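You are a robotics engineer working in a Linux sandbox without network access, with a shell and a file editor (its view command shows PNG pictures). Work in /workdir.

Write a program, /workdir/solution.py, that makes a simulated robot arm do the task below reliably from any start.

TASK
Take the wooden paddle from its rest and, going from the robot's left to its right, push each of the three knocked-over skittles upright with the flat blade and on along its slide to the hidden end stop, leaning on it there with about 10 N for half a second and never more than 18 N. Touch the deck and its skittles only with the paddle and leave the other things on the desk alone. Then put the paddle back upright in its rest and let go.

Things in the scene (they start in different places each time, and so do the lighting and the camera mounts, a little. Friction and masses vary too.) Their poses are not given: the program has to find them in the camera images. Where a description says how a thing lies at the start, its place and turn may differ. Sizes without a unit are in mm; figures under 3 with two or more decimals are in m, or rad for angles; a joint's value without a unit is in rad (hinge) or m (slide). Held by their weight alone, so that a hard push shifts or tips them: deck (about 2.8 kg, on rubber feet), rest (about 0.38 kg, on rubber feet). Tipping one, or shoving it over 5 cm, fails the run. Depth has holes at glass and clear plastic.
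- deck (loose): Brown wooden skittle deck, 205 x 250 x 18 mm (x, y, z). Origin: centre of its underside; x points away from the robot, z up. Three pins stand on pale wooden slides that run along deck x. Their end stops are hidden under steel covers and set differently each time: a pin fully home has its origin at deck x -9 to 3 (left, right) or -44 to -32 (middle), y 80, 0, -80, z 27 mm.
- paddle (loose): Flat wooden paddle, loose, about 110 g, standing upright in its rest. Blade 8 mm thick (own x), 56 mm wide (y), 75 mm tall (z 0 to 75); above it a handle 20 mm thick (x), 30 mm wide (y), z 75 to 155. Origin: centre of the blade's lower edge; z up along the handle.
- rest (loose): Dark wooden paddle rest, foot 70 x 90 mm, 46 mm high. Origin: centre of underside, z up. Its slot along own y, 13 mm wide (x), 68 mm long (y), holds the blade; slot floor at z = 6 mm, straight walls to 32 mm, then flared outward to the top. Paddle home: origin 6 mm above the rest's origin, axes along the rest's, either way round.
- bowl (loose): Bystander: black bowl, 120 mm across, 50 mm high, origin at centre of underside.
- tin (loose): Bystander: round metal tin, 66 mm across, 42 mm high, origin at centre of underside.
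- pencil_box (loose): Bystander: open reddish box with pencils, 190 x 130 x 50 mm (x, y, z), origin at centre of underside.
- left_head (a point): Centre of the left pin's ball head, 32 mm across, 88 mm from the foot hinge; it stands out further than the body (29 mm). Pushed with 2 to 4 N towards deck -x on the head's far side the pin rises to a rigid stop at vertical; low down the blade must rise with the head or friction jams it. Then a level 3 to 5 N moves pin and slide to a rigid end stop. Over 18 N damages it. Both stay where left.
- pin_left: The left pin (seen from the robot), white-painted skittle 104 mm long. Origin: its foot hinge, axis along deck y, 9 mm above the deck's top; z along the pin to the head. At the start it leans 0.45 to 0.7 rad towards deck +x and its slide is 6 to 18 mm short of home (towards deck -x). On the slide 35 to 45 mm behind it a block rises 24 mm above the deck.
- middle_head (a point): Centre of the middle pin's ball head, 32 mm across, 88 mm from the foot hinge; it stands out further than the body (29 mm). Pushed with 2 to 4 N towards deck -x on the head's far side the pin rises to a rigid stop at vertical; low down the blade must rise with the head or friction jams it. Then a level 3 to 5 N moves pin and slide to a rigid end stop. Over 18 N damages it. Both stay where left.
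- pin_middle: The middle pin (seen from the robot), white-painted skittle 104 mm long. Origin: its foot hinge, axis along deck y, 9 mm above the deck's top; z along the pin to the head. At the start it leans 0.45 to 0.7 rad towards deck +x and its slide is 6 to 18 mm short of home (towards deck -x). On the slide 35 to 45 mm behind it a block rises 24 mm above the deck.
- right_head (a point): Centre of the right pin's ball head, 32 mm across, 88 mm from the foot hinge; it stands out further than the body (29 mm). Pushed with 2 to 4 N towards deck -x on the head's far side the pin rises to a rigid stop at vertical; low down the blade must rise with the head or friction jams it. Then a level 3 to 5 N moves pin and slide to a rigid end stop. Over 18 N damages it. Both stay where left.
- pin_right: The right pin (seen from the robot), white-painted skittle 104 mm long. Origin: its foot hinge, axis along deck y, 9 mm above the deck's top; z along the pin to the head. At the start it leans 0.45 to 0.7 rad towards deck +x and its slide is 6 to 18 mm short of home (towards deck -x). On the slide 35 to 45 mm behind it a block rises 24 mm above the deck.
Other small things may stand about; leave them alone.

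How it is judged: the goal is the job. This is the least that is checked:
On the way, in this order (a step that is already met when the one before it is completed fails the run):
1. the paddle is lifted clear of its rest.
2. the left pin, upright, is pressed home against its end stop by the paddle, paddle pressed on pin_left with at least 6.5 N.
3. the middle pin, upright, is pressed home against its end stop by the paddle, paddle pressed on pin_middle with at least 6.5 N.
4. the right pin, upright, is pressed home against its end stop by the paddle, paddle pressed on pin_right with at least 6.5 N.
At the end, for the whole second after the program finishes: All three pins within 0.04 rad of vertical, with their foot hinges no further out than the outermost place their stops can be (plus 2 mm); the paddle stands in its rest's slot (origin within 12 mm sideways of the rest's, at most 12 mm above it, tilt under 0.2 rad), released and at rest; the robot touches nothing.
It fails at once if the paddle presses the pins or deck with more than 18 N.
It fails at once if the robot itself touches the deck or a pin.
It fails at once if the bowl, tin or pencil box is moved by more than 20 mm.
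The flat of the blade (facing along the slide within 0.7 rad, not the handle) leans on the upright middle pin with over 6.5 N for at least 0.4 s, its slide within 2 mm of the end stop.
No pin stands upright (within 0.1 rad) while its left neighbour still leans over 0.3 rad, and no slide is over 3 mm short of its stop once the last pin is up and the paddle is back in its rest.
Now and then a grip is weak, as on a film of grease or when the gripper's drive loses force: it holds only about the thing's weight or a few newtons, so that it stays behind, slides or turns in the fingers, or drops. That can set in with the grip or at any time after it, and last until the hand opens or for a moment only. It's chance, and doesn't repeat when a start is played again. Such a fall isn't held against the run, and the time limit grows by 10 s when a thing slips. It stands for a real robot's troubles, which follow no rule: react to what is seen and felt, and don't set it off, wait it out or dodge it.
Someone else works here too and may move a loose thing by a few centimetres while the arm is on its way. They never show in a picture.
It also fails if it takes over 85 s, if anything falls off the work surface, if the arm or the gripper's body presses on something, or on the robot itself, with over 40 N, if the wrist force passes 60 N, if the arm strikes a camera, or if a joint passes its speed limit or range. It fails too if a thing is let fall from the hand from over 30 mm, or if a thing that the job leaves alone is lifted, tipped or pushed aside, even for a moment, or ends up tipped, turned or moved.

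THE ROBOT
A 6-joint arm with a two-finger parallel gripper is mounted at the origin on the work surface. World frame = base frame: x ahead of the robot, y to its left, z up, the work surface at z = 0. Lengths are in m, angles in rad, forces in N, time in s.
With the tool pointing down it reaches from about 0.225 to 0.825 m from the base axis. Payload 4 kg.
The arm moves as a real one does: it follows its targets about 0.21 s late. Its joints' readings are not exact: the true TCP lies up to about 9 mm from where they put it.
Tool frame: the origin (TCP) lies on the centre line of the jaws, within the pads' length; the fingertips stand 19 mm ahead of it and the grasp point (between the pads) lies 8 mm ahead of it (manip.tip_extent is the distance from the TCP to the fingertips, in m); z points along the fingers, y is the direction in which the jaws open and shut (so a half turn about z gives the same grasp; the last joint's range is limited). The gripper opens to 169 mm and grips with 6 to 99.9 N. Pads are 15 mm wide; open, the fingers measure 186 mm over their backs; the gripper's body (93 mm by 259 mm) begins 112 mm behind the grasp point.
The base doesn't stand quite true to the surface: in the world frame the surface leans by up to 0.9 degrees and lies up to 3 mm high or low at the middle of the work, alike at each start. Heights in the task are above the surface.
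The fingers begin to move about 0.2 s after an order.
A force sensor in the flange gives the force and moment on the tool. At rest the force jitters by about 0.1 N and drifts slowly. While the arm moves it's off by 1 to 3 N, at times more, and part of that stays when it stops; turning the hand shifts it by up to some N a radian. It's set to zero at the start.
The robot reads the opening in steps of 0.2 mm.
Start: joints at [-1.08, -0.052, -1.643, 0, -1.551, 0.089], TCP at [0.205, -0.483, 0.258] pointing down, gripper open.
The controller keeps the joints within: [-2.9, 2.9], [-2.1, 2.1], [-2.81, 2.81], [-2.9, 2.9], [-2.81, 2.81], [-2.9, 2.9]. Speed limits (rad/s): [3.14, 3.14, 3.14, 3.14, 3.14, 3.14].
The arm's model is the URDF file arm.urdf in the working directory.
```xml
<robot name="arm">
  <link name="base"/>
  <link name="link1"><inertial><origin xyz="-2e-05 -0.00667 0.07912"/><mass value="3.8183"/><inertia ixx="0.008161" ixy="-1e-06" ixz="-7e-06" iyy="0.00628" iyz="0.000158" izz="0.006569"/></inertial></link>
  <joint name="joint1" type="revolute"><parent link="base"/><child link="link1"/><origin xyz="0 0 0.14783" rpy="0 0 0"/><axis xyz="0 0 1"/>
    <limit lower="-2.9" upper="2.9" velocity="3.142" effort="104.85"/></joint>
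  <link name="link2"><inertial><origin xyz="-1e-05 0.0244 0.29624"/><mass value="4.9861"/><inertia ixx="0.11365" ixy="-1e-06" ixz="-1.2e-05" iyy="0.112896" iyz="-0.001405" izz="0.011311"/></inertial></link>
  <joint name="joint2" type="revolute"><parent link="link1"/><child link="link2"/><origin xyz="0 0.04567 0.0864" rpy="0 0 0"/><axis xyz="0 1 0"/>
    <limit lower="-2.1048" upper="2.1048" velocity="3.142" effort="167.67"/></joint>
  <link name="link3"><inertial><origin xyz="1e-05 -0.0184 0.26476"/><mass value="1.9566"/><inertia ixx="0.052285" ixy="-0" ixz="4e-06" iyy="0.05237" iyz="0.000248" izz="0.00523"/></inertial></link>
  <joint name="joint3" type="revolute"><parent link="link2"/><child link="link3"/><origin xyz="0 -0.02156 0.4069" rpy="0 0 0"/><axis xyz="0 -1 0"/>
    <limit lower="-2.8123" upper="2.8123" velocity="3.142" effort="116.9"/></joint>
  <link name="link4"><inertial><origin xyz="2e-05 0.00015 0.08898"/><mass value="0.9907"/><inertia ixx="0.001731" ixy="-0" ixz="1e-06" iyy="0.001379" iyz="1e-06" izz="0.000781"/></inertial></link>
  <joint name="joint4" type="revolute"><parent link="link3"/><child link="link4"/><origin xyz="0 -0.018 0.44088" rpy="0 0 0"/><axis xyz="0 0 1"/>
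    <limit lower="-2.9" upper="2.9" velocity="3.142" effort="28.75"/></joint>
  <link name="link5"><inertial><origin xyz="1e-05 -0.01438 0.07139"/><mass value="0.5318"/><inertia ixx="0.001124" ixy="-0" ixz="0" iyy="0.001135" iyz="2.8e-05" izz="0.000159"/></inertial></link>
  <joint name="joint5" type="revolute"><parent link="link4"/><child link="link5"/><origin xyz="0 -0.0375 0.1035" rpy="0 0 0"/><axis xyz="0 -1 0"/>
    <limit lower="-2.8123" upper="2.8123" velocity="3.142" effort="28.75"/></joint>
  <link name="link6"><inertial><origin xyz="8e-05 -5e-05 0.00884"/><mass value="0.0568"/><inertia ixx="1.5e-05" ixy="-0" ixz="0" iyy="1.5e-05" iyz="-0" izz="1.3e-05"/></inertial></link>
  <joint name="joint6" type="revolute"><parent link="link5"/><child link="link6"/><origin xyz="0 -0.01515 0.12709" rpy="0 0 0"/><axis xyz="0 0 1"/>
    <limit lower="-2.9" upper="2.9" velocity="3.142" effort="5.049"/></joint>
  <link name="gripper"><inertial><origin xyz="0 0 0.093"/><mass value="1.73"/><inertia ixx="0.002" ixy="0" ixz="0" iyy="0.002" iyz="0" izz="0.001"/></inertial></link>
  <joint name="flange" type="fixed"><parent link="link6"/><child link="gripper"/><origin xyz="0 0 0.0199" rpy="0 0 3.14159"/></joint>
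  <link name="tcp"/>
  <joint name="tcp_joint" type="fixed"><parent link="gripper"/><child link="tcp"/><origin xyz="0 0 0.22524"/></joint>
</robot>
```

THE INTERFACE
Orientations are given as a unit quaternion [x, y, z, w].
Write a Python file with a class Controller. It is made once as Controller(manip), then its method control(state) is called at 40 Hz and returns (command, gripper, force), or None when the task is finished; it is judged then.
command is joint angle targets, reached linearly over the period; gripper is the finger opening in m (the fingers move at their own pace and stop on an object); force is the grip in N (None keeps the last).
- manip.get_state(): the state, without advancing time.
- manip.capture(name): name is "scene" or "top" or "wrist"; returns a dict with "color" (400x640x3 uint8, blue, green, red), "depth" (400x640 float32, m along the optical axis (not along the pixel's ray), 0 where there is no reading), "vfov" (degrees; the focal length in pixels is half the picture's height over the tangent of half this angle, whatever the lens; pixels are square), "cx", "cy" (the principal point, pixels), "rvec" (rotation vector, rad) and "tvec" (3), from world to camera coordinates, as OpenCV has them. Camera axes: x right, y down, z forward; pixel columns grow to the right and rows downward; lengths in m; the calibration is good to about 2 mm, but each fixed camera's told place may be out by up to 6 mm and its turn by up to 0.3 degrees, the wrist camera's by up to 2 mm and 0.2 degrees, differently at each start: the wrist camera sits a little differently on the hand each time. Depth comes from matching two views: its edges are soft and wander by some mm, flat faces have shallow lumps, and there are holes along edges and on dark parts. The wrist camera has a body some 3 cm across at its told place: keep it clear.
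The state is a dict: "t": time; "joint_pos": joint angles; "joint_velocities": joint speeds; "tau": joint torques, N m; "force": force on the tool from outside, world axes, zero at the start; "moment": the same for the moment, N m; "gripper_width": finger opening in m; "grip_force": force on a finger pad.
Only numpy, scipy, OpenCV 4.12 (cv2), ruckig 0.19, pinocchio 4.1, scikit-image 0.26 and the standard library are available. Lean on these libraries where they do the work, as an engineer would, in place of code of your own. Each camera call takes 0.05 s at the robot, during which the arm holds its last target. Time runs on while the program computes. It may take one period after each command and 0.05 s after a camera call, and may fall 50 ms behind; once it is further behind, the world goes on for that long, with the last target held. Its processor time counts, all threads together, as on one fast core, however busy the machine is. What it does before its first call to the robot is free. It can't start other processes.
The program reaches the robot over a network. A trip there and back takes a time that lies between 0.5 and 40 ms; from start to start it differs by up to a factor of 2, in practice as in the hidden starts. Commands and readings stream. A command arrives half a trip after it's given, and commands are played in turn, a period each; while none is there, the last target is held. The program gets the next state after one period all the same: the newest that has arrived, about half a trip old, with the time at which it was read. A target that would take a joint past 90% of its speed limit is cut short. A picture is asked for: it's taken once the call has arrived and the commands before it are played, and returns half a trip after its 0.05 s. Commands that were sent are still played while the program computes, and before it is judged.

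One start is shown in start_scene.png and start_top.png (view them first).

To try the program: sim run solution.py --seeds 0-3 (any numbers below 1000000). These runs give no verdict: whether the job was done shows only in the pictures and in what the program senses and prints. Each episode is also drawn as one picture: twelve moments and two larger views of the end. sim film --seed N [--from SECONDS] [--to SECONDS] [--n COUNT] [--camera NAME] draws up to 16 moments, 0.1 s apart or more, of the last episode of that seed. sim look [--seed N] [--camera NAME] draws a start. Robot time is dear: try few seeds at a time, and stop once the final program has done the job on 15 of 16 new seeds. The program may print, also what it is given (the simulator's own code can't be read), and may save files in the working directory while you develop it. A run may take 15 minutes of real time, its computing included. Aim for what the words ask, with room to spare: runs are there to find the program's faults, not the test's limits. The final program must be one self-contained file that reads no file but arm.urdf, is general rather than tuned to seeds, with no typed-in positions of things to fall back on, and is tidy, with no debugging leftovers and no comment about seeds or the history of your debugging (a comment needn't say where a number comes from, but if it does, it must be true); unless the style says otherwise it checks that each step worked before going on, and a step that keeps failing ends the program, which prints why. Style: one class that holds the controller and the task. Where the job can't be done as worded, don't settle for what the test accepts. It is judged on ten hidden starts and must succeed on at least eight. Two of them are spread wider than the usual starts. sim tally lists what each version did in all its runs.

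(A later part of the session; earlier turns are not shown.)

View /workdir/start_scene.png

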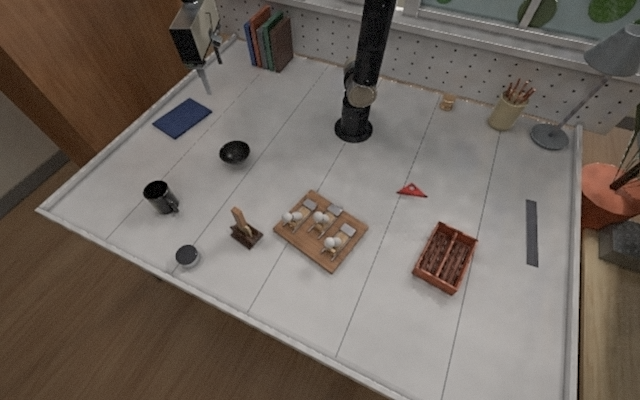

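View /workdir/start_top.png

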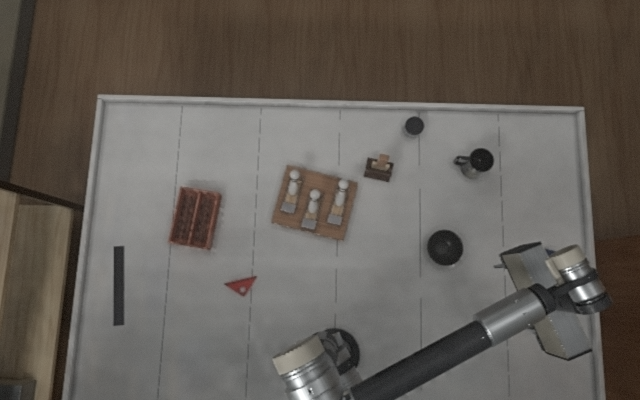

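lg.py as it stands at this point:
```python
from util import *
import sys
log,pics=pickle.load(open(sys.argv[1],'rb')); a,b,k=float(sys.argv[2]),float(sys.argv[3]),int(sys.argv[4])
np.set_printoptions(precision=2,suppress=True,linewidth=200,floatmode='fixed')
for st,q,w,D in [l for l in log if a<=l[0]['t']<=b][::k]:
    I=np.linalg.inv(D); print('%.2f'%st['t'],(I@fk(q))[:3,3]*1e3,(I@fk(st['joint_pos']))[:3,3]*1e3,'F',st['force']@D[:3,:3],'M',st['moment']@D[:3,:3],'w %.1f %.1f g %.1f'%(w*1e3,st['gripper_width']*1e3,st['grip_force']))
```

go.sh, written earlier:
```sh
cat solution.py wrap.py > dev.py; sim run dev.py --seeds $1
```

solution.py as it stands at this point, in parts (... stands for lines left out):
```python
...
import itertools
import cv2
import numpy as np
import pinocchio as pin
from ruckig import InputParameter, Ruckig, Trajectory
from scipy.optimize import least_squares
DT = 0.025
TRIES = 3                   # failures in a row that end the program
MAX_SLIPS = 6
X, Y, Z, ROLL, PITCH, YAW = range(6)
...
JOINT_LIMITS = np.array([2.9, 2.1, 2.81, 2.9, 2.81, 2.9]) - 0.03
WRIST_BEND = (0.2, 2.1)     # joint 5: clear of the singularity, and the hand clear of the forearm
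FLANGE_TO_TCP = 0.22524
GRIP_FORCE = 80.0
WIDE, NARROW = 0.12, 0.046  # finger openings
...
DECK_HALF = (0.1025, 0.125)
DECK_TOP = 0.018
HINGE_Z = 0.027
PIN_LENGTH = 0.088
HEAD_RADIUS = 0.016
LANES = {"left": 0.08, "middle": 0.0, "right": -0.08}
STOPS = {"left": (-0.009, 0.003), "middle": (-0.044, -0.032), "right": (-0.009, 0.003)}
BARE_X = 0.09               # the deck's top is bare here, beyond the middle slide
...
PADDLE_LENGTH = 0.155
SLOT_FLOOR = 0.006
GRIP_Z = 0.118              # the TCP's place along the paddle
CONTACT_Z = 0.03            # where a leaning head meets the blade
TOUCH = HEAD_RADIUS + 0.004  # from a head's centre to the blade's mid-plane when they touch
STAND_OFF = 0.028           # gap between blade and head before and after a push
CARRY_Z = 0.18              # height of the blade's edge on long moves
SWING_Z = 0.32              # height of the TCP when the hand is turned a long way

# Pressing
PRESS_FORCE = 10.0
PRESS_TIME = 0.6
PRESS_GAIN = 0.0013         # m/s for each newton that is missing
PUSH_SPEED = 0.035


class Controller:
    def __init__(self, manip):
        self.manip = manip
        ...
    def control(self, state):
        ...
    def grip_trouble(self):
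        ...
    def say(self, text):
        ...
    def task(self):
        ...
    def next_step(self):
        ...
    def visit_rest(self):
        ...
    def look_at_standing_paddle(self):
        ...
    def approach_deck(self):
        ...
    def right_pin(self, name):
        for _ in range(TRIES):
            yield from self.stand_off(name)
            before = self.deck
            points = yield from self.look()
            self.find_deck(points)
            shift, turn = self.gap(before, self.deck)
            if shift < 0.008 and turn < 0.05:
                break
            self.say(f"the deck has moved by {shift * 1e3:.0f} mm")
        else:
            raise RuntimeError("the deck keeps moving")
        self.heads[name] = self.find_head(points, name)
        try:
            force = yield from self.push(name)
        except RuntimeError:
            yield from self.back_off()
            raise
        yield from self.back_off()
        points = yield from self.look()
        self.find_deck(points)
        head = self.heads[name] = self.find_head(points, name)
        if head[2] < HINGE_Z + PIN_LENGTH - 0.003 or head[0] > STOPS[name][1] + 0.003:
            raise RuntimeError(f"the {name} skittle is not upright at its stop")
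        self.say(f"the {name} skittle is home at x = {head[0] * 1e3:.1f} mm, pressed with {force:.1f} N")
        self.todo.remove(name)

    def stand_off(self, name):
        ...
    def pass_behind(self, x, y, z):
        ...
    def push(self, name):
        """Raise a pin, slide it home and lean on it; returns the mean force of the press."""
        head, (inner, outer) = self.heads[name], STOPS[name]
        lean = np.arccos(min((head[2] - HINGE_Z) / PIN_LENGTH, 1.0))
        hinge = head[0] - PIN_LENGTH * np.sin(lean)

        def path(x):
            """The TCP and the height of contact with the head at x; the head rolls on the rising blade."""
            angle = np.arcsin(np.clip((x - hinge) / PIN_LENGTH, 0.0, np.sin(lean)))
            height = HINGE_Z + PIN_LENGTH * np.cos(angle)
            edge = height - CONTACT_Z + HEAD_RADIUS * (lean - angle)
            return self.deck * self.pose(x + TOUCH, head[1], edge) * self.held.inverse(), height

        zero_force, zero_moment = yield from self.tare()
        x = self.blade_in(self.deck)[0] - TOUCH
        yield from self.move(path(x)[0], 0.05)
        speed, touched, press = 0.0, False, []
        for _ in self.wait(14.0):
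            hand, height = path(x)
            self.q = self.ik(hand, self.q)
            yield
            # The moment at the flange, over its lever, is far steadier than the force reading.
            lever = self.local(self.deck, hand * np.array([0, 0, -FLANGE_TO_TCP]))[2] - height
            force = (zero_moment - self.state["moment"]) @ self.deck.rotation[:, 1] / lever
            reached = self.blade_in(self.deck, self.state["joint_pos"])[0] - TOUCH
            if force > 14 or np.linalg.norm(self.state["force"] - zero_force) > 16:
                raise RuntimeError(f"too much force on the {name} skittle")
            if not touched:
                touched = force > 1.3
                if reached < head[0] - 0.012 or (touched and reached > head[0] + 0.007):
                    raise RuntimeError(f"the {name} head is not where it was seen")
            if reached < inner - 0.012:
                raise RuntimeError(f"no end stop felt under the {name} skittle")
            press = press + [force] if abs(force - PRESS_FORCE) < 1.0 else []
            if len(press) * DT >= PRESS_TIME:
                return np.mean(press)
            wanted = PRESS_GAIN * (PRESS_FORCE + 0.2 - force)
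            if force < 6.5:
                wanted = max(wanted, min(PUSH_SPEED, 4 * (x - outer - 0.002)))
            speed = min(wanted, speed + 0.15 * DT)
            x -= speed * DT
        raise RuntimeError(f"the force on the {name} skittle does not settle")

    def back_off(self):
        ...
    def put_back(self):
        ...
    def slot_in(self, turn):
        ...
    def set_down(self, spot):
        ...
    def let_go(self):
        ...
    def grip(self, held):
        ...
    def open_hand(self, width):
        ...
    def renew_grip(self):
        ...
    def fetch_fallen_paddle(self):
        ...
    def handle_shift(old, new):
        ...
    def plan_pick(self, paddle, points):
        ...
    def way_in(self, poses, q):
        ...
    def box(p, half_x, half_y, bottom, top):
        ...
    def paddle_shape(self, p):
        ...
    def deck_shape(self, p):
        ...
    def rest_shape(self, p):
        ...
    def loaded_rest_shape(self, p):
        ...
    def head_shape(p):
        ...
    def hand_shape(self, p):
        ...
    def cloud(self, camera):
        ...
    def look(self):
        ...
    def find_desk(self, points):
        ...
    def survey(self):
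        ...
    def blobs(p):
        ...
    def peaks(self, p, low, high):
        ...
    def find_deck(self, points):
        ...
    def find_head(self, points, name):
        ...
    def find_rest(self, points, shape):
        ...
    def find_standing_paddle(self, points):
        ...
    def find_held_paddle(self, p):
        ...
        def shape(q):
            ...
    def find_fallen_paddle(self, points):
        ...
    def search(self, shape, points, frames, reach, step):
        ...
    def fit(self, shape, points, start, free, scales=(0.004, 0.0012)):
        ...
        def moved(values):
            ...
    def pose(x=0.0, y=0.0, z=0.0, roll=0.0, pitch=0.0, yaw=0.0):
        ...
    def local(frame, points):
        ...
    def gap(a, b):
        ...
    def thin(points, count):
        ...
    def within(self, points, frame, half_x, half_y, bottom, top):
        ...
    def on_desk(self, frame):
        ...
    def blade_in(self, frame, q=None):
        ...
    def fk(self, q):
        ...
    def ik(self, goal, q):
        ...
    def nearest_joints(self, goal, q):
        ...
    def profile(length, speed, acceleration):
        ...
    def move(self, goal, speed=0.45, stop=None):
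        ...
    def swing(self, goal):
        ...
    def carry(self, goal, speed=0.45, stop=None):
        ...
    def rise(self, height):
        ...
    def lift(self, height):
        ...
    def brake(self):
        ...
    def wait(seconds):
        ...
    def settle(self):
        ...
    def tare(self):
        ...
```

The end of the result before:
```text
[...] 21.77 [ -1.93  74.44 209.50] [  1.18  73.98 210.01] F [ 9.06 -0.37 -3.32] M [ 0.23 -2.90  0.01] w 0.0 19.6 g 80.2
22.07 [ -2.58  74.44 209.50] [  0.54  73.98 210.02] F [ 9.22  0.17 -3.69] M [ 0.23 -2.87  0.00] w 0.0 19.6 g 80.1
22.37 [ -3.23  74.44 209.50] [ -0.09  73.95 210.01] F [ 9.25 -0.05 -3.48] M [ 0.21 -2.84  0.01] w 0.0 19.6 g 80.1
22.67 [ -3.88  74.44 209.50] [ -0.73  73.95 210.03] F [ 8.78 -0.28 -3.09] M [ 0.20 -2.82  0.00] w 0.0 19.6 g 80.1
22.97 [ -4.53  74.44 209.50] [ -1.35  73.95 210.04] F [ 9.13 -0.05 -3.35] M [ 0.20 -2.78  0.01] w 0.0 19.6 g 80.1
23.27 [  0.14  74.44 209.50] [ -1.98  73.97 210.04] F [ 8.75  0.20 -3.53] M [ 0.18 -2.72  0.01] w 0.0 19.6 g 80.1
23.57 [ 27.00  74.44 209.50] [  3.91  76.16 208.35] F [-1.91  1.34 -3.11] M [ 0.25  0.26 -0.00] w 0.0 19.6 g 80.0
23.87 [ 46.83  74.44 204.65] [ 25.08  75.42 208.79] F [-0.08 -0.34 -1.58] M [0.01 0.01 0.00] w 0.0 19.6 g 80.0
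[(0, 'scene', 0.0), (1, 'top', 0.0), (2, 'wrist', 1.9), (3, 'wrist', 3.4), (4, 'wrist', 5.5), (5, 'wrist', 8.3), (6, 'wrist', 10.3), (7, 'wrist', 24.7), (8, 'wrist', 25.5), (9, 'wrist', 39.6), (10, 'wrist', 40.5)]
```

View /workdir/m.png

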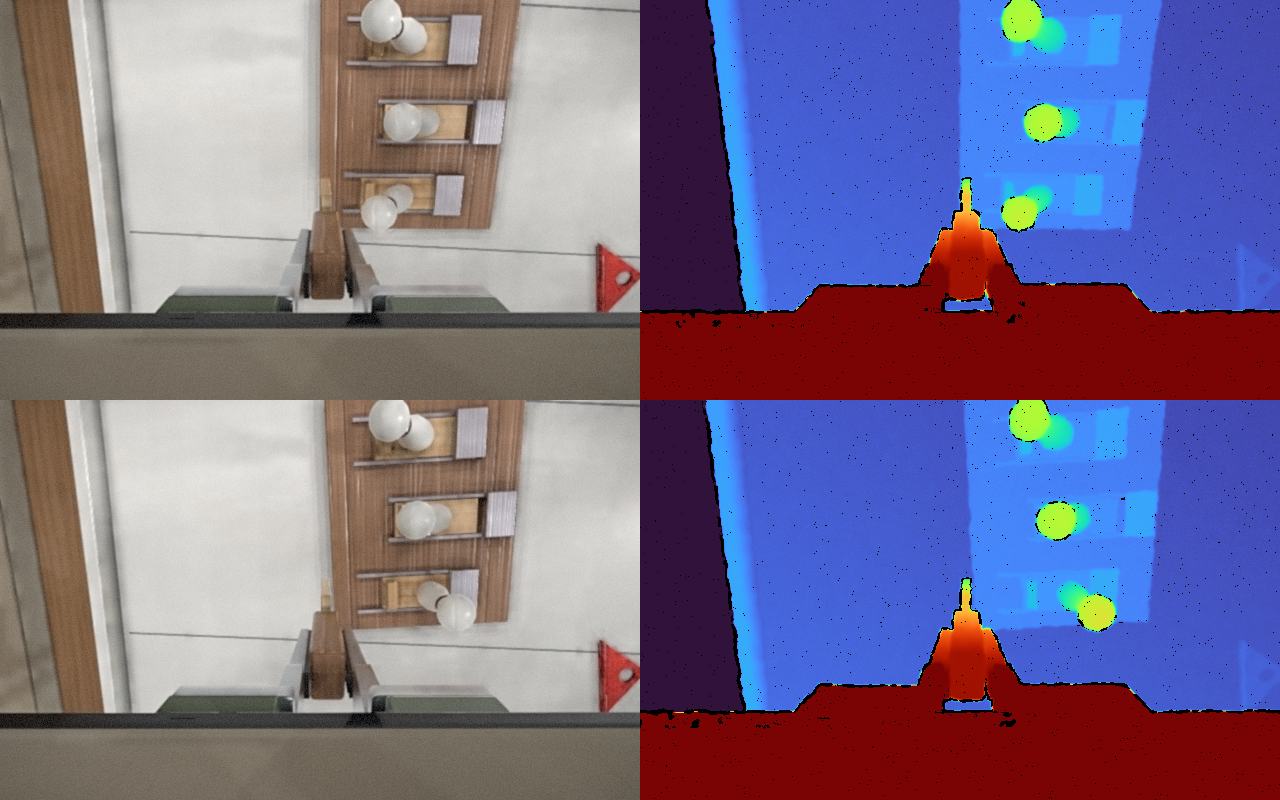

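```bash
cd /workdir; python - <<'E'
s=open('solution.py').read()
s=s.replace('''PRESS_TIME = 0.6
''','''PRESS_TIME = 0.55
FIRM_FORCE = 6.8            # more than a slide resists with, so the stop has been reached
FIRM_TIME = 1.8             # the longest lean on a deck whose feet give way short of PRESS_FORCE
''')
s=s.replace('''        speed, touched, press = 0.0, False, []
        for _ in self.wait(14.0):
            hand, height = path(x)
            self.q = self.ik(hand, self.q)
''','''        speed, sink, touched, firm = 0.0, 0.0, False, []
        for _ in self.wait(12.0):
            hand, height = path(x)
            self.q = self.ik(self.pose(z=-sink) * hand, self.q)
''')
s=s.replace('''            press = press + [force] if abs(force - PRESS_FORCE) < 1.0 else []
            if len(press) * DT >= PRESS_TIME:
                return np.mean(press)
            wanted = PRESS_GAIN * (PRESS_FORCE + 0.2 - force)
            if force < 6.5:
                wanted = max(wanted, min(PUSH_SPEED, 4 * (x - outer - 0.002)))
''','''            firm = firm + [force] if force > FIRM_FORCE else []
            full = [f for f in firm if f > PRESS_FORCE - 0.8]
            if len(full) * DT >= PRESS_TIME or len(firm) * DT >= FIRM_TIME:
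                return np.mean(firm[-round(PRESS_TIME / DT):])
            wanted = PRESS_GAIN * (PRESS_FORCE + 0.4 - force)
            if force < 6.0:
                wanted = max(wanted, min(PUSH_SPEED, 4 * (x - outer - 0.002)))
            elif reached < outer + 0.003:
                # At the stop the blade sinks a little, so that its friction weighs the deck down.
                sink = min(sink + 0.003 * DT, 0.005)
''')
s=s.replace("if shift < 0.008 and turn < 0.05:","if shift < 0.012 and turn < 0.05:")
open('solution.py','w').write(s)
E
sh go.sh 3; sh go.sh 0
```

```text
seed 3: ran (42.48 s, 0.05 s of it while the program computed)
  peaks (forces smoothed over 0.04 s; joint_speed as a share of its limit): {'wrist_N': 9.75, 'joint_speed': 0.49}; upsets: ['deck was moved 25 mm at 7.5 s']
  printed:
    log data/r615155297.pkl
    deck [510.425 103.149   8.69    0.01    0.001   0.046] rest [ 515.424 -317.074    4.558    0.009    0.004   -0.292]
      5.5 s  the paddle is lifted from its rest
     17.0 s  the left skittle is home at x = -1.8 mm, pressed with 9.7 N
     24.6 s  the middle skittle is home at x = -33.7 mm, pressed with 9.6 N
     32.7 s  the right skittle is home at x = -4.2 mm, pressed with 9.5 N
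     40.6 s  the paddle is put in its rest
     41.1 s     standing [  0.103  -1.502 161.336]
     41.1 s  done: all three skittles are home and the paddle stands in its rest
seed 3 drawn, picture: /workdir/pics/film_15_3.png
1 run
seed 0: ran (41.59 s, 0.07 s of it while the program computed)
  peaks (forces smoothed over 0.04 s; joint_speed as a share of its limit): {'wrist_N': 9.82, 'joint_speed': 0.48}
  printed:
    log data/r653544644.pkl
    deck [472.564  39.088   7.58    0.013   0.008  -0.276] rest [ 629.045 -105.385    4.883    0.015    0.002    0.108]
      5.4 s  the paddle is lifted from its rest
     16.6 s  the left skittle is home at x = -5.7 mm, pressed with 9.8 N
     24.7 s  the middle skittle is home at x = -36.4 mm, pressed with 9.3 N
     32.1 s  the right skittle is home at x = 1.1 mm, pressed with 9.4 N
     39.7 s  the paddle is put in its rest
     40.2 s     standing [  0.137  -2.179 160.924]
     40.2 s  done: all three skittles are home and the paddle stands in its rest
seed 0 drawn, picture: /workdir/pics/film_16_0.png
1 run
```

```bash
cd /workdir; python lg.py data/r615155297.pkl 14 16.6 5; echo;  python lg.py data/r653544644.pkl 29.4 31.6 5; echo; python lg.py data/r653544644.pkl 35.5 40.2 5;echo; python lg.py data/r653544644.pkl 3.5 5.6 4
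```

View /workdir/pics/film_15_3.png

```text
14.02 [ 17.98  74.44 209.50] [ 19.93  74.31 209.57] F [ 4.34 -0.40 -1.85] M [-0.00 -1.24  0.01] w 0.0 19.6 g 80.0
14.14 [ 16.93  74.44 209.50] [ 18.86  74.31 209.56] F [ 3.60 -0.40 -2.06] M [-0.01 -1.24  0.00] w 0.0 19.6 g 80.0
14.27 [ 15.87  74.44 209.50] [ 17.79  74.30 209.59] F [ 3.60 -0.28 -2.18] M [ 0.00 -1.25  0.00] w 0.0 19.6 g 80.0
14.39 [ 14.84  74.44 209.50] [ 16.81  74.32 209.61] F [ 4.51 -1.15 -2.09] M [-0.02 -1.42  0.00] w 0.0 19.6 g 80.0
14.52 [ 14.02  74.44 209.50] [ 16.30  74.43 209.69] F [ 5.67 -1.16 -2.51] M [-0.14 -1.90  0.00] w 0.0 19.6 g 80.0
14.64 [ 13.39  74.43 209.13] [ 15.91  74.33 209.72] F [ 5.90 -1.06 -3.45] M [-0.06 -2.20 -0.01] w 0.0 19.6 g 80.1
14.77 [ 12.88  74.42 208.75] [ 15.63  74.27 209.77] F [ 6.39 -0.45 -3.29] M [ 0.04 -2.41 -0.01] w 0.0 19.6 g 80.1
14.89 [ 12.46  74.41 208.38] [ 15.42  74.17 209.75] F [ 7.07  0.11 -2.41] M [ 0.13 -2.54  0.00] w 0.0 19.6 g 80.1
15.02 [ 12.08  74.41 208.00] [ 15.27  74.12 209.73] F [ 7.18 -0.29 -1.84] M [ 0.20 -2.62 -0.01] w 0.0 19.6 g 80.1
15.14 [ 11.74  74.40 207.63] [ 15.16  74.05 209.70] F [ 7.62 -0.05 -0.86] M [ 0.27 -2.68 -0.01] w 0.0 19.6 g 80.1
15.27 [ 11.42  74.39 207.25] [ 15.04  73.94 209.60] F [ 7.86  0.01 -0.33] M [ 0.28 -2.73 -0.01] w 0.0 19.6 g 80.1
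15.39 [ 11.13  74.38 206.88] [ 14.94  73.63 209.33] F [ 8.38  0.09 -0.19] M [ 0.31 -2.78 -0.01] w 0.0 19.6 g 80.1
15.52 [ 10.87  74.38 206.50] [ 14.84  73.31 209.04] F [ 8.89 -0.00 -0.49] M [ 0.34 -2.82  0.00] w 0.0 19.6 g 80.1
15.64 [ 10.66  74.37 206.13] [ 14.72  73.24 208.77] F [ 9.50 -0.29  0.09] M [ 0.13 -2.97  0.00] w 0.0 19.6 g 80.2
15.77 [ 10.51  74.36 205.75] [ 14.63  73.20 208.51] F [10.48 -0.55 -0.01] M [ 0.05 -3.08  0.00] w 0.0 19.6 g 80.2
15.89 [ 10.40  74.36 205.38] [ 14.56  73.15 208.21] F [10.41 -1.13  0.41] M [ 0.05 -3.13 -0.01] w 0.0 19.6 g 80.2
16.02 [ 10.31  74.35 205.00] [ 14.53  73.09 207.90] F [10.12 -1.20  0.42] M [ 0.03 -3.17  0.00] w 0.0 19.6 g 80.2
16.14 [ 10.28  74.34 204.70] [ 14.47  73.05 207.54] F [ 9.76 -1.29  0.58] M [ 0.01 -3.21 -0.00] w 0.0 19.6 g 80.2
16.27 [ 15.21  74.34 204.70] [ 14.45  73.04 207.24] F [10.06 -0.96  1.28] M [ 0.01 -3.20 -0.00] w 0.0 19.6 g 80.2
16.39 [ 29.20  74.34 204.70] [ 14.75  73.10 206.80] F [ 7.74 -1.07  1.13] M [ 0.00 -2.74 -0.01] w 0.0 19.6 g 80.1
16.52 [ 40.75  74.34 204.70] [ 17.72  75.13 204.57] F [-0.06 -1.15 -2.05] M [-0.07 -0.12  0.00] w 0.0 19.6 g 80.0

29.41 [ 25.44 -81.91 209.67] [ 28.16 -82.03 209.65] F [ 8.85 -1.39 -2.06] M [-0.02 -1.53  0.01] w 0.0 19.6 g 79.9
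29.53 [ 24.45 -81.91 209.67] [ 26.89 -82.07 209.66] F [ 8.13 -0.63 -2.61] M [ 0.01 -1.51 -0.00] w 0.0 19.6 g 79.9
29.66 [ 23.46 -81.91 209.67] [ 25.62 -82.04 209.66] F [ 9.03 -1.15 -2.66] M [ 0.01 -1.53 -0.00] w 0.0 19.6 g 79.9
29.78 [ 22.48 -81.91 209.67] [ 24.50 -82.03 209.65] F [ 8.35 -0.29 -2.06] M [ 0.02 -1.53  0.00] w 0.0 19.6 g 79.9
29.91 [ 21.49 -81.91 209.67] [ 23.45 -82.00 209.70] F [ 8.45 -0.28 -2.44] M [ 0.02 -1.52  0.00] w 0.0 19.6 g 79.9
30.03 [ 20.50 -81.91 209.67] [ 22.44 -82.01 209.71] F [ 8.89 -0.92 -1.76] M [-0.00 -1.54  0.01] w 0.0 19.6 g 79.9
30.16 [ 19.52 -81.91 209.67] [ 21.44 -82.00 209.72] F [ 9.12 -0.62 -1.57] M [ 0.01 -1.54  0.01] w 0.0 19.6 g 79.9
30.28 [ 18.54 -81.91 209.67] [ 20.44 -81.99 209.72] F [ 8.90 -0.43 -1.38] M [ 0.03 -1.54  0.01] w 0.0 19.6 g 79.9
30.41 [ 17.76 -81.92 209.52] [ 19.73 -82.09 209.81] F [11.42 -0.54 -2.81] M [ 0.10 -2.22  0.01] w 0.0 19.6 g 79.9
30.53 [ 17.32 -81.92 209.15] [ 19.16 -82.31 209.91] F [13.26 -0.38 -3.06] M [ 0.23 -2.86  0.00] w 0.0 19.6 g 80.0
30.66 [ 17.07 -81.93 208.77] [ 18.90 -82.29 209.93] F [14.00 -0.35 -2.58] M [ 0.24 -3.06 -0.00] w 0.0 19.6 g 80.0
30.78 [ 16.88 -81.93 208.40] [ 18.77 -82.42 209.87] F [13.93  0.38 -1.33] M [ 0.30 -3.12 -0.00] w 0.0 19.6 g 80.0
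30.91 [ 16.72 -81.94 208.02] [ 18.70 -82.40 209.83] F [13.73 -0.15 -0.15] M [ 0.28 -3.16 -0.01] w 0.0 19.6 g 80.0
31.03 [ 16.55 -81.94 207.65] [ 18.68 -82.46 209.79] F [13.75 -0.28  0.79] M [ 0.31 -3.14 -0.01] w 0.0 19.6 g 80.0
31.16 [ 16.38 -81.95 207.27] [ 18.64 -82.48 209.71] F [13.85  0.11  1.39] M [ 0.27 -3.15 -0.01] w 0.0 19.6 g 80.0
31.28 [ 16.95 -81.95 207.12] [ 18.59 -82.80 209.42] F [14.64 -0.71  0.95] M [ 0.19 -3.22 -0.01] w 0.0 19.6 g 80.0
31.41 [ 26.46 -81.95 207.12] [ 18.58 -82.78 209.22] F [14.16 -0.50  0.28] M [ 0.12 -3.16 -0.00] w 0.0 19.6 g 80.0
31.53 [ 40.91 -81.95 207.12] [ 19.91 -82.76 207.90] F [ 8.35 -0.68  0.74] M [-0.00 -1.57 -0.01] w 0.0 19.6 g 79.9

35.51 [192.36 -97.57 181.04] [192.09 -96.67 183.01] F [ 1.35 -0.22 -1.46] M [-0.02 -0.05 -0.00] w 0.0 19.6 g 79.9
35.69 [192.34 -97.57 180.85] [192.39 -96.97 181.60] F [ 1.46 -0.04 -1.16] M [-0.00 -0.05 -0.01] w 0.0 19.6 g 79.9
35.82 [191.80 -97.79 174.54] [192.42 -97.15 181.32] F [ 0.54 -0.40 -0.94] M [-0.03 -0.03 -0.02] w 0.0 19.6 g 79.9
35.94 [191.13 -98.07 166.69] [192.39 -97.31 179.09] F [ 1.20 -0.11 -0.10] M [-0.01 -0.05 -0.01] w 0.0 19.6 g 79.9
36.07 [191.08 -98.09 166.05] [191.60 -97.57 172.60] F [ 1.92  0.94 -1.37] M [ 0.01 -0.06  0.00] w 0.0 19.6 g 79.9
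36.19 [191.08 -98.09 166.05] [190.88 -97.97 167.97] F [ 1.59  0.47 -1.43] M [-0.00 -0.06  0.00] w 0.0 19.6 g 79.9
36.32 [191.08 -98.09 166.05] [190.79 -98.12 166.60] F [ 1.35  0.64 -1.71] M [ 0.01 -0.05  0.00] w 0.0 19.6 g 79.9
36.44 [191.08 -98.09 166.05] [190.99 -98.15 166.25] F [ 0.95  0.34 -1.67] M [-0.00 -0.03 -0.00] w 0.0 19.6 g 79.9
36.57 [191.08 -98.09 164.67] [191.06 -98.14 166.15] F [ 0.92  0.44 -1.45] M [ 0.01 -0.03  0.00] w 0.0 19.6 g 79.9
36.69 [191.08 -98.09 160.34] [191.13 -98.17 165.81] F [ 0.91  0.85 -1.35] M [ 0.01 -0.03 -0.00] w 0.0 19.6 g 79.9
36.82 [191.07 -98.08 155.99] [191.17 -98.20 163.45] F [ 1.93  0.03 -0.57] M [-0.01 -0.07  0.00] w 0.0 19.6 g 79.9
36.94 [191.07 -98.08 151.64] [191.08 -98.28 159.58] F [ 1.61  0.78 -1.04] M [ 0.02 -0.05  0.01] w 0.0 19.6 g 79.9
37.07 [191.07 -98.08 147.29] [191.07 -98.35 155.37] F [ 1.60 -0.03 -1.51] M [-0.01 -0.04  0.00] w 0.0 19.6 g 79.9
37.19 [191.07 -98.08 142.94] [191.07 -98.42 151.08] F [ 2.09 -0.56 -0.83] M [-0.02 -0.08 -0.01] w 0.0 19.6 g 79.9
37.32 [191.06 -98.07 138.59] [191.12 -98.49 146.76] F [ 1.08 -0.65 -1.19] M [-0.03 -0.03 -0.01] w 0.0 19.6 g 79.9
37.44 [191.06 -98.07 134.24] [191.12 -98.55 142.44] F [ 1.71 -0.06 -1.31] M [-0.01 -0.06 -0.00] w 0.0 19.6 g 79.9
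37.57 [191.06 -98.07 129.90] [191.14 -98.61 138.12] F [ 1.44 -0.33 -1.87] M [-0.02 -0.04 -0.01] w 0.0 19.6 g 79.9
37.69 [191.06 -98.06 125.71] [191.11 -98.47 133.78] F [ 0.67 -0.53 -1.03] M [-0.03 -0.02 -0.00] w 0.0 19.6 g 79.9
37.82 [191.06 -98.06 124.89] [191.09 -98.32 129.45] F [ 1.13  0.68 -1.46] M [ 0.02 -0.05 -0.00] w 0.0 19.6 g 79.9
37.94 [191.06 -98.06 123.92] [191.00 -98.23 126.44] F [ 0.98  0.49 -1.27] M [ 0.01 -0.02  0.01] w 0.0 19.6 g 79.9
38.07 [191.05 -98.06 122.94] [191.07 -98.17 125.02] F [ 0.63  0.54 -1.55] M [ 0.00 -0.03  0.00] w 0.0 19.6 g 79.9
38.19 [191.05 -98.06 121.97] [191.11 -98.13 123.95] F [ 1.85 -0.62 -1.25] M [-0.02 -0.05 -0.01] w 0.0 19.6 g 79.9
38.32 [191.05 -98.06 120.99] [191.11 -98.15 122.93] F [ 2.11  0.46 -1.34] M [-0.00 -0.08  0.00] w 0.0 19.6 g 79.9
38.44 [191.07 -98.13 122.31] [191.07 -98.13 122.31] F [2.10 0.51 2.32] M [ 0.07 -0.06 -0.01] w 0.0 19.6 g 79.9
38.57 [191.07 -98.13 122.31] [191.07 -98.09 122.29] F [2.03 0.60 4.03] M [ 0.04 -0.04 -0.00] w 80.0 19.6 g 79.9
38.69 [191.07 -98.13 122.31] [191.14 -98.06 122.26] F [2.31 0.48 1.57] M [ 0.04 -0.08 -0.01] w 80.0 20.5 g 0.0
38.82 [191.07 -98.13 122.31] [191.13 -98.11 121.88] F [ 2.29 -0.13 -0.13] M [-0.03 -0.07 -0.00] w 80.0 44.9 g 0.0
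38.94 [191.07 -98.13 122.31] [191.15 -98.10 121.90] F [ 2.47  0.24 -0.31] M [-0.00 -0.08 -0.01] w 80.0 73.9 g 0.0
39.07 [191.07 -98.13 123.85] [191.13 -98.08 121.88] F [2.22 0.07 0.22] M [-0.00 -0.06 -0.01] w 80.0 79.6 g 0.0
39.19 [191.09 -98.16 138.15] [191.07 -98.10 121.89] F [ 2.14  0.12 -0.24] M [-0.00 -0.08  0.00] w 80.0 80.0 g 0.0
39.32 [191.13 -98.22 162.33] [189.55 -98.28 124.56] F [ 1.19  0.01 -2.41] M [-0.00 -0.04  0.00] w 80.0 80.0 g 0.0
39.44 [191.16 -98.27 186.91] [189.11 -98.08 141.20] F [ 0.83 -0.42 -0.56] M [-0.02 -0.04  0.00] w 80.0 80.0 g 0.0
39.57 [191.19 -98.31 204.29] [190.76 -97.42 164.75] F [ 0.87  0.62 -0.86] M [ 0.01 -0.04  0.01] w 80.0 80.0 g 0.0
39.69 [191.19 -98.32 207.31] [191.67 -97.15 186.93] F [2.31 0.43 0.51] M [ 0.01 -0.05 -0.01] w 80.0 80.0 g 0.0
39.82 [190.57 -97.06 206.64] [191.64 -97.39 200.43] F [1.10 0.05 0.83] M [-0.00 -0.04  0.01] w 120.0 80.0 g 0.0
39.94 [190.18 -96.25 206.21] [191.06 -97.54 204.71] F [ 1.73  0.46 -0.68] M [ 0.00 -0.04 -0.00] w 120.0 80.9 g 0.0
40.07 [190.18 -96.25 206.21] [190.34 -97.55 205.61] F [ 1.14  0.14 -1.49] M [-0.00 -0.03 -0.00] w 120.0 105.3 g 0.0

3.50 [198.56 -93.41 124.34] [198.72 -93.55 124.95] F [0.73 0.30 0.21] M [ 0.01 -0.03  0.00] w 0.0 119.9 g 0.0
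3.60 [198.56 -93.41 124.34] [198.72 -93.55 124.76] F [ 0.45  0.10 -0.07] M [ 0.01 -0.02 -0.00] w 0.0 119.9 g 0.0
3.70 [198.56 -93.41 124.34] [198.68 -93.58 124.61] F [ 0.65  0.11 -0.11] M [-0.00 -0.02 -0.00] w 0.0 115.8 g 0.0
3.80 [198.56 -93.41 124.34] [198.64 -93.58 124.53] F [ 0.78 -0.01 -0.22] M [ 0.00 -0.02 -0.00] w 0.0 94.6 g 0.0
3.90 [198.56 -93.41 124.34] [198.59 -93.57 124.45] F [ 0.95 -0.32 -0.26] M [-0.01 -0.03 -0.01] w 0.0 69.8 g 0.0
4.00 [198.56 -93.41 124.34] [198.57 -93.59 124.41] F [ 0.40  0.10 -0.18] M [ 0.00 -0.02 -0.01] w 0.0 44.5 g 0.0
4.10 [198.56 -93.41 124.34] [198.43 -93.52 124.39] F [-0.72 -0.93  0.15] M [-0.00 -0.23  0.00] w 0.0 19.6 g 46.3
4.20 [198.56 -93.41 124.34] [198.43 -93.51 124.37] F [ 1.02 -0.04  0.15] M [-0.05 -0.04 -0.01] w 0.0 19.6 g 79.9
4.30 [198.56 -93.41 124.34] [198.44 -93.51 124.38] F [ 1.14 -0.08  0.10] M [-0.04 -0.05  0.00] w 0.0 19.6 g 79.9
4.40 [198.56 -93.41 124.37] [198.43 -93.50 124.37] F [ 0.95 -0.11  0.18] M [-0.05 -0.05 -0.00] w 0.0 19.6 g 79.9
4.50 [198.50 -93.42 127.29] [198.44 -93.53 124.38] F [ 1.30 -0.06  0.09] M [-0.05 -0.06 -0.00] w 0.0 19.6 g 79.9
4.60 [198.36 -93.45 134.92] [198.42 -93.51 124.36] F [ 1.23 -0.09 -0.05] M [-0.11 -0.06  0.01] w 0.0 19.6 g 79.9
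4.70 [198.22 -93.48 142.86] [197.67 -93.46 124.62] F [ 1.10  0.17 -1.92] M [ 0.01 -0.04 -0.00] w 0.0 19.6 g 79.9
4.80 [198.07 -93.51 150.81] [196.31 -93.50 129.01] F [ 1.09  0.42 -3.07] M [ 0.04 -0.04 -0.00] w 0.0 19.6 g 79.9
4.90 [197.93 -93.54 158.76] [197.01 -93.26 137.41] F [ 1.65  0.00 -1.99] M [-0.01 -0.04 -0.00] w 0.0 19.6 g 79.9
5.00 [197.79 -93.57 166.38] [197.60 -93.01 146.43] F [ 1.47 -0.32 -1.95] M [-0.01 -0.04 -0.00] w 0.0 19.6 g 79.9
5.10 [197.73 -93.58 169.31] [197.75 -92.86 155.10] F [ 0.58 -0.10 -2.07] M [ 0.01 -0.03 -0.01] w 0.0 19.6 g 79.9
5.20 [197.73 -93.58 169.33] [197.87 -92.73 162.58] F [ 1.25 -0.52 -1.39] M [-0.01 -0.04 -0.01] w 0.0 19.6 g 79.9
5.30 [197.73 -93.58 169.33] [197.87 -92.64 166.78] F [ 2.01  0.52 -1.87] M [ 0.01 -0.05  0.00] w 0.0 19.6 g 79.9
5.40 [197.73 -93.58 169.33] [197.67 -92.72 168.27] F [ 1.25  0.51 -2.11] M [ 0.00 -0.04  0.01] w 0.0 19.6 g 79.9
5.57 [197.72 -93.56 170.88] [197.55 -93.03 168.87] F [ 1.54 -0.24 -1.87] M [-0.01 -0.04 -0.01] w 0.0 19.6 g 79.9
```

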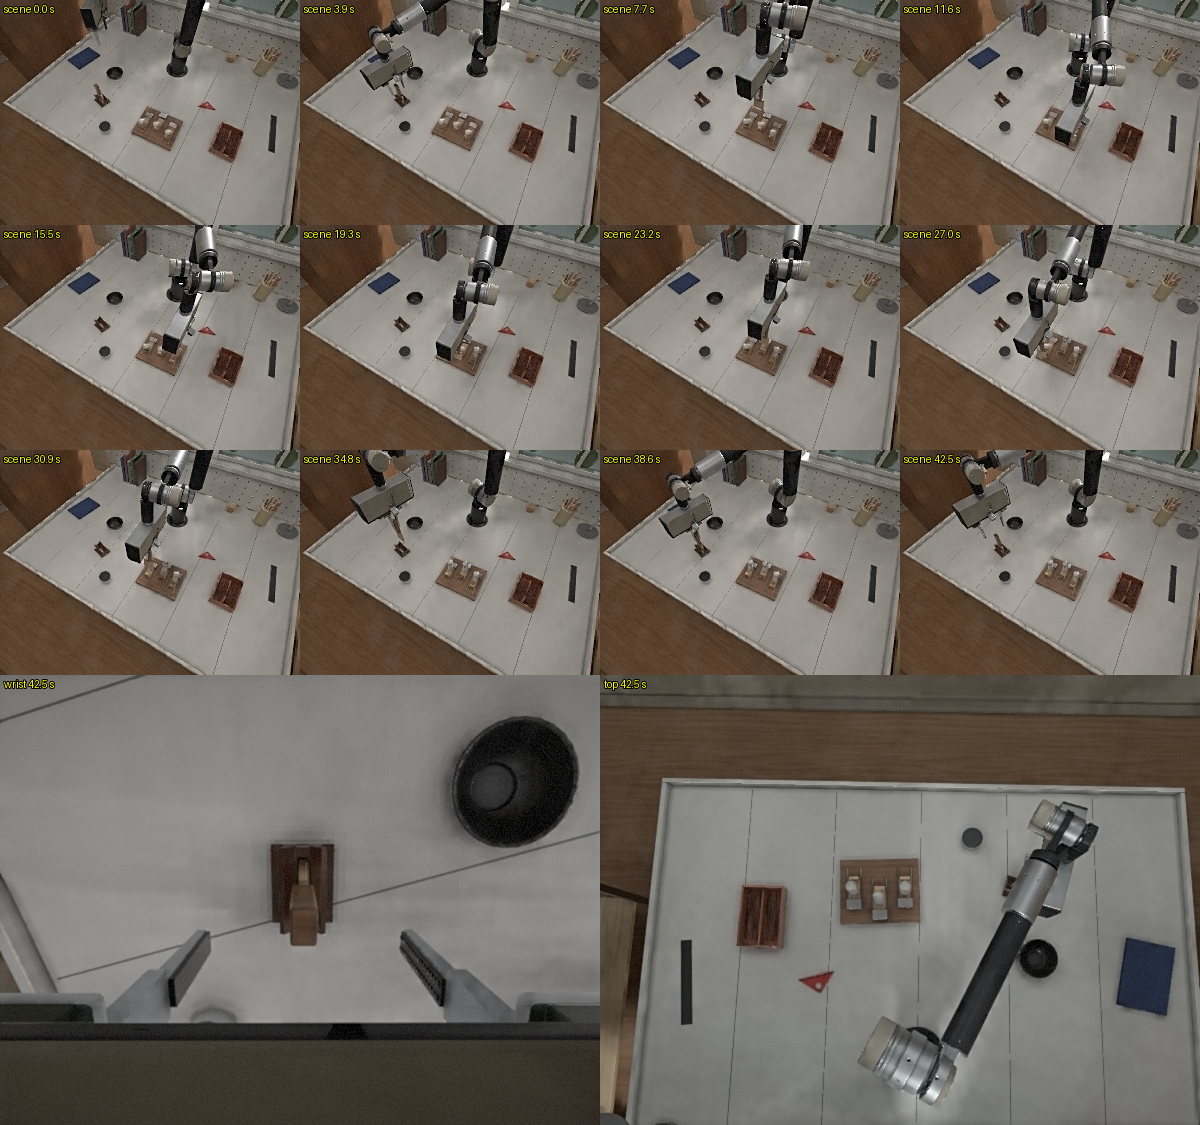

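```bash
cd /workdir; sed -i 's/sink = min(sink + 0.003 \* DT, 0.005)/sink = min(sink + 0.005 * DT, 0.006)/' solution.py
cat > inj.sh <<'E'
# usage: inj.sh seeds mode time [dur]
cat solution.py wrap.py > dev_$2_$3.py
cat >> dev_$2_$3.py <<X
    def inject(s,st,r):
        q,w,f=r; t=st['t']
        if '$2'=='weak' and t>$3 and not getattr(s,'_over',0):
            if w>0.01: s._over=1
            return q,w,6.0
        if '$2'=='drop' and $3<t<$3+${4:-0.4}: return q,0.026,f
        return r
X
sim run dev_$2_$3.py --seeds $1; rm dev_$2_$3.py
E
sh inj.sh 4 weak 13 > o1 2>&1; cat o1; sh inj.sh 5 drop 6.6; sh inj.sh 6 drop 12.5
```

```text
seed 4: ran (56.53 s, 0.06 s of it while the program computed)
  peaks (forces smoothed over 0.04 s; joint_speed as a share of its limit): {'wrist_N': 9.83, 'joint_speed': 0.48}
  printed:
    log data/r714180898.pkl
    deck [598.206  17.881   0.383   0.012   0.008  -0.237] rest [ 506.132 -318.95    -3.638    0.012    0.008   -0.25 ]
      5.2 s  the paddle is lifted from its rest
     13.1 s  slip: the grip has fallen to 6 N
     20.7 s  the paddle is gripped anew
     29.0 s  the left skittle is home at x = -2.8 mm, pressed with 9.7 N
     37.8 s  the middle skittle is home at x = -40.7 mm, pressed with 9.4 N
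     47.1 s  the right skittle is home at x = -9.0 mm, pressed with 9.6 N
     54.8 s  the paddle is put in its rest
     55.1 s     standing [  0.883  -1.507 160.696]
     55.1 s  done: all three skittles are home and the paddle stands in its rest
seed 4 drawn, picture: /workdir/pics/film_17_4.png
1 run
seed 5: ran (10.8 s, 0.24 s of it while the program computed)
  peaks (forces smoothed over 0.04 s; joint_speed as a share of its limit): {'wrist_N': 3.02, 'joint_speed': 0.48}
  printed:
    log data/r766444185.pkl
    deck [513.442 197.846   5.24    0.012   0.006  -0.126] rest [ 410.771 -334.752   -1.25     0.011    0.008   -0.359]
      5.4 s  the paddle is lifted from its rest
      6.8 s  slip: the grip has fallen to 0 N
      7.3 s  slip: the paddle has left the fingers
      8.3 s     standing None
      8.3 s     fallen [ 401.882 -183.12    12.009    1.01    -1.555   -2.481]
      8.3 s  failed: there is no safe way to pick the fallen paddle up
      9.1 s     standing None
      9.1 s     fallen [ 403.431 -183.317   12.027    0.99    -1.557   -2.434]
      9.1 s  failed: there is no safe way to pick the fallen paddle up
      9.3 s     standing None
      9.3 s     fallen [ 403.151 -183.681   11.97     1.133   -1.55    -2.585]
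      9.3 s  failed: there is no safe way to pick the fallen paddle up
      9.3 s  giving up after 3 tries: there is no safe way to pick the fallen paddle up
seed 5 drawn, picture: /workdir/pics/film_18_5.png
1 run
seed 6: stopped at 85.00 s: out of time (85.0 s, 0.44 s of it while the program computed)
  peaks (forces smoothed over 0.04 s; joint_speed as a share of its limit): {'wrist_N': 9.8, 'joint_speed': 0.52}
  printed:
    log data/r778722748.pkl
    deck [602.017 -31.702   6.404   0.009   0.003  -0.072] rest [ 655.448 -263.989    4.169    0.008    0.004   -0.188]
      5.5 s  the paddle is lifted from its rest
     12.8 s  slip: the grip has fallen to 0 N
     13.4 s     held [ -0.      1.871 -49.75   -0.005  -0.      0.   ] n=1177
     21.1 s  slip: the paddle has left the fingers
     22.6 s     standing None
     22.6 s     fallen [741.117 -36.327   9.804   0.02   -0.673  -0.057]
     25.6 s     fallen None
     29.1 s  slip: the grip has fallen to 8 N
     31.8 s     standing None
     31.8 s     fallen [742.643 -34.364   9.796   0.006  -0.678  -0.038]
     34.8 s     fallen None
     38.3 s  slip: the grip has fallen to 3 N
     41.0 s     standing None
     41.0 s     fallen [745.785 -31.356  10.183   0.016  -0.696  -0.036]
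     43.9 s     fallen [744.24  -35.588  10.26   -0.026   0.69    3.085]
     46.5 s  the fallen paddle is picked up
     56.7 s  the paddle is put in its rest
     62.1 s  the paddle is lifted from its rest
     71.2 s  the left skittle is home at x = -4.2 mm, pressed with 9.6 N
     79.7 s  the middle skittle is home at x = -37.3 mm, pressed with 9.7 N
seed 6 drawn, picture: /workdir/pics/film_19_6.png
1 run
```

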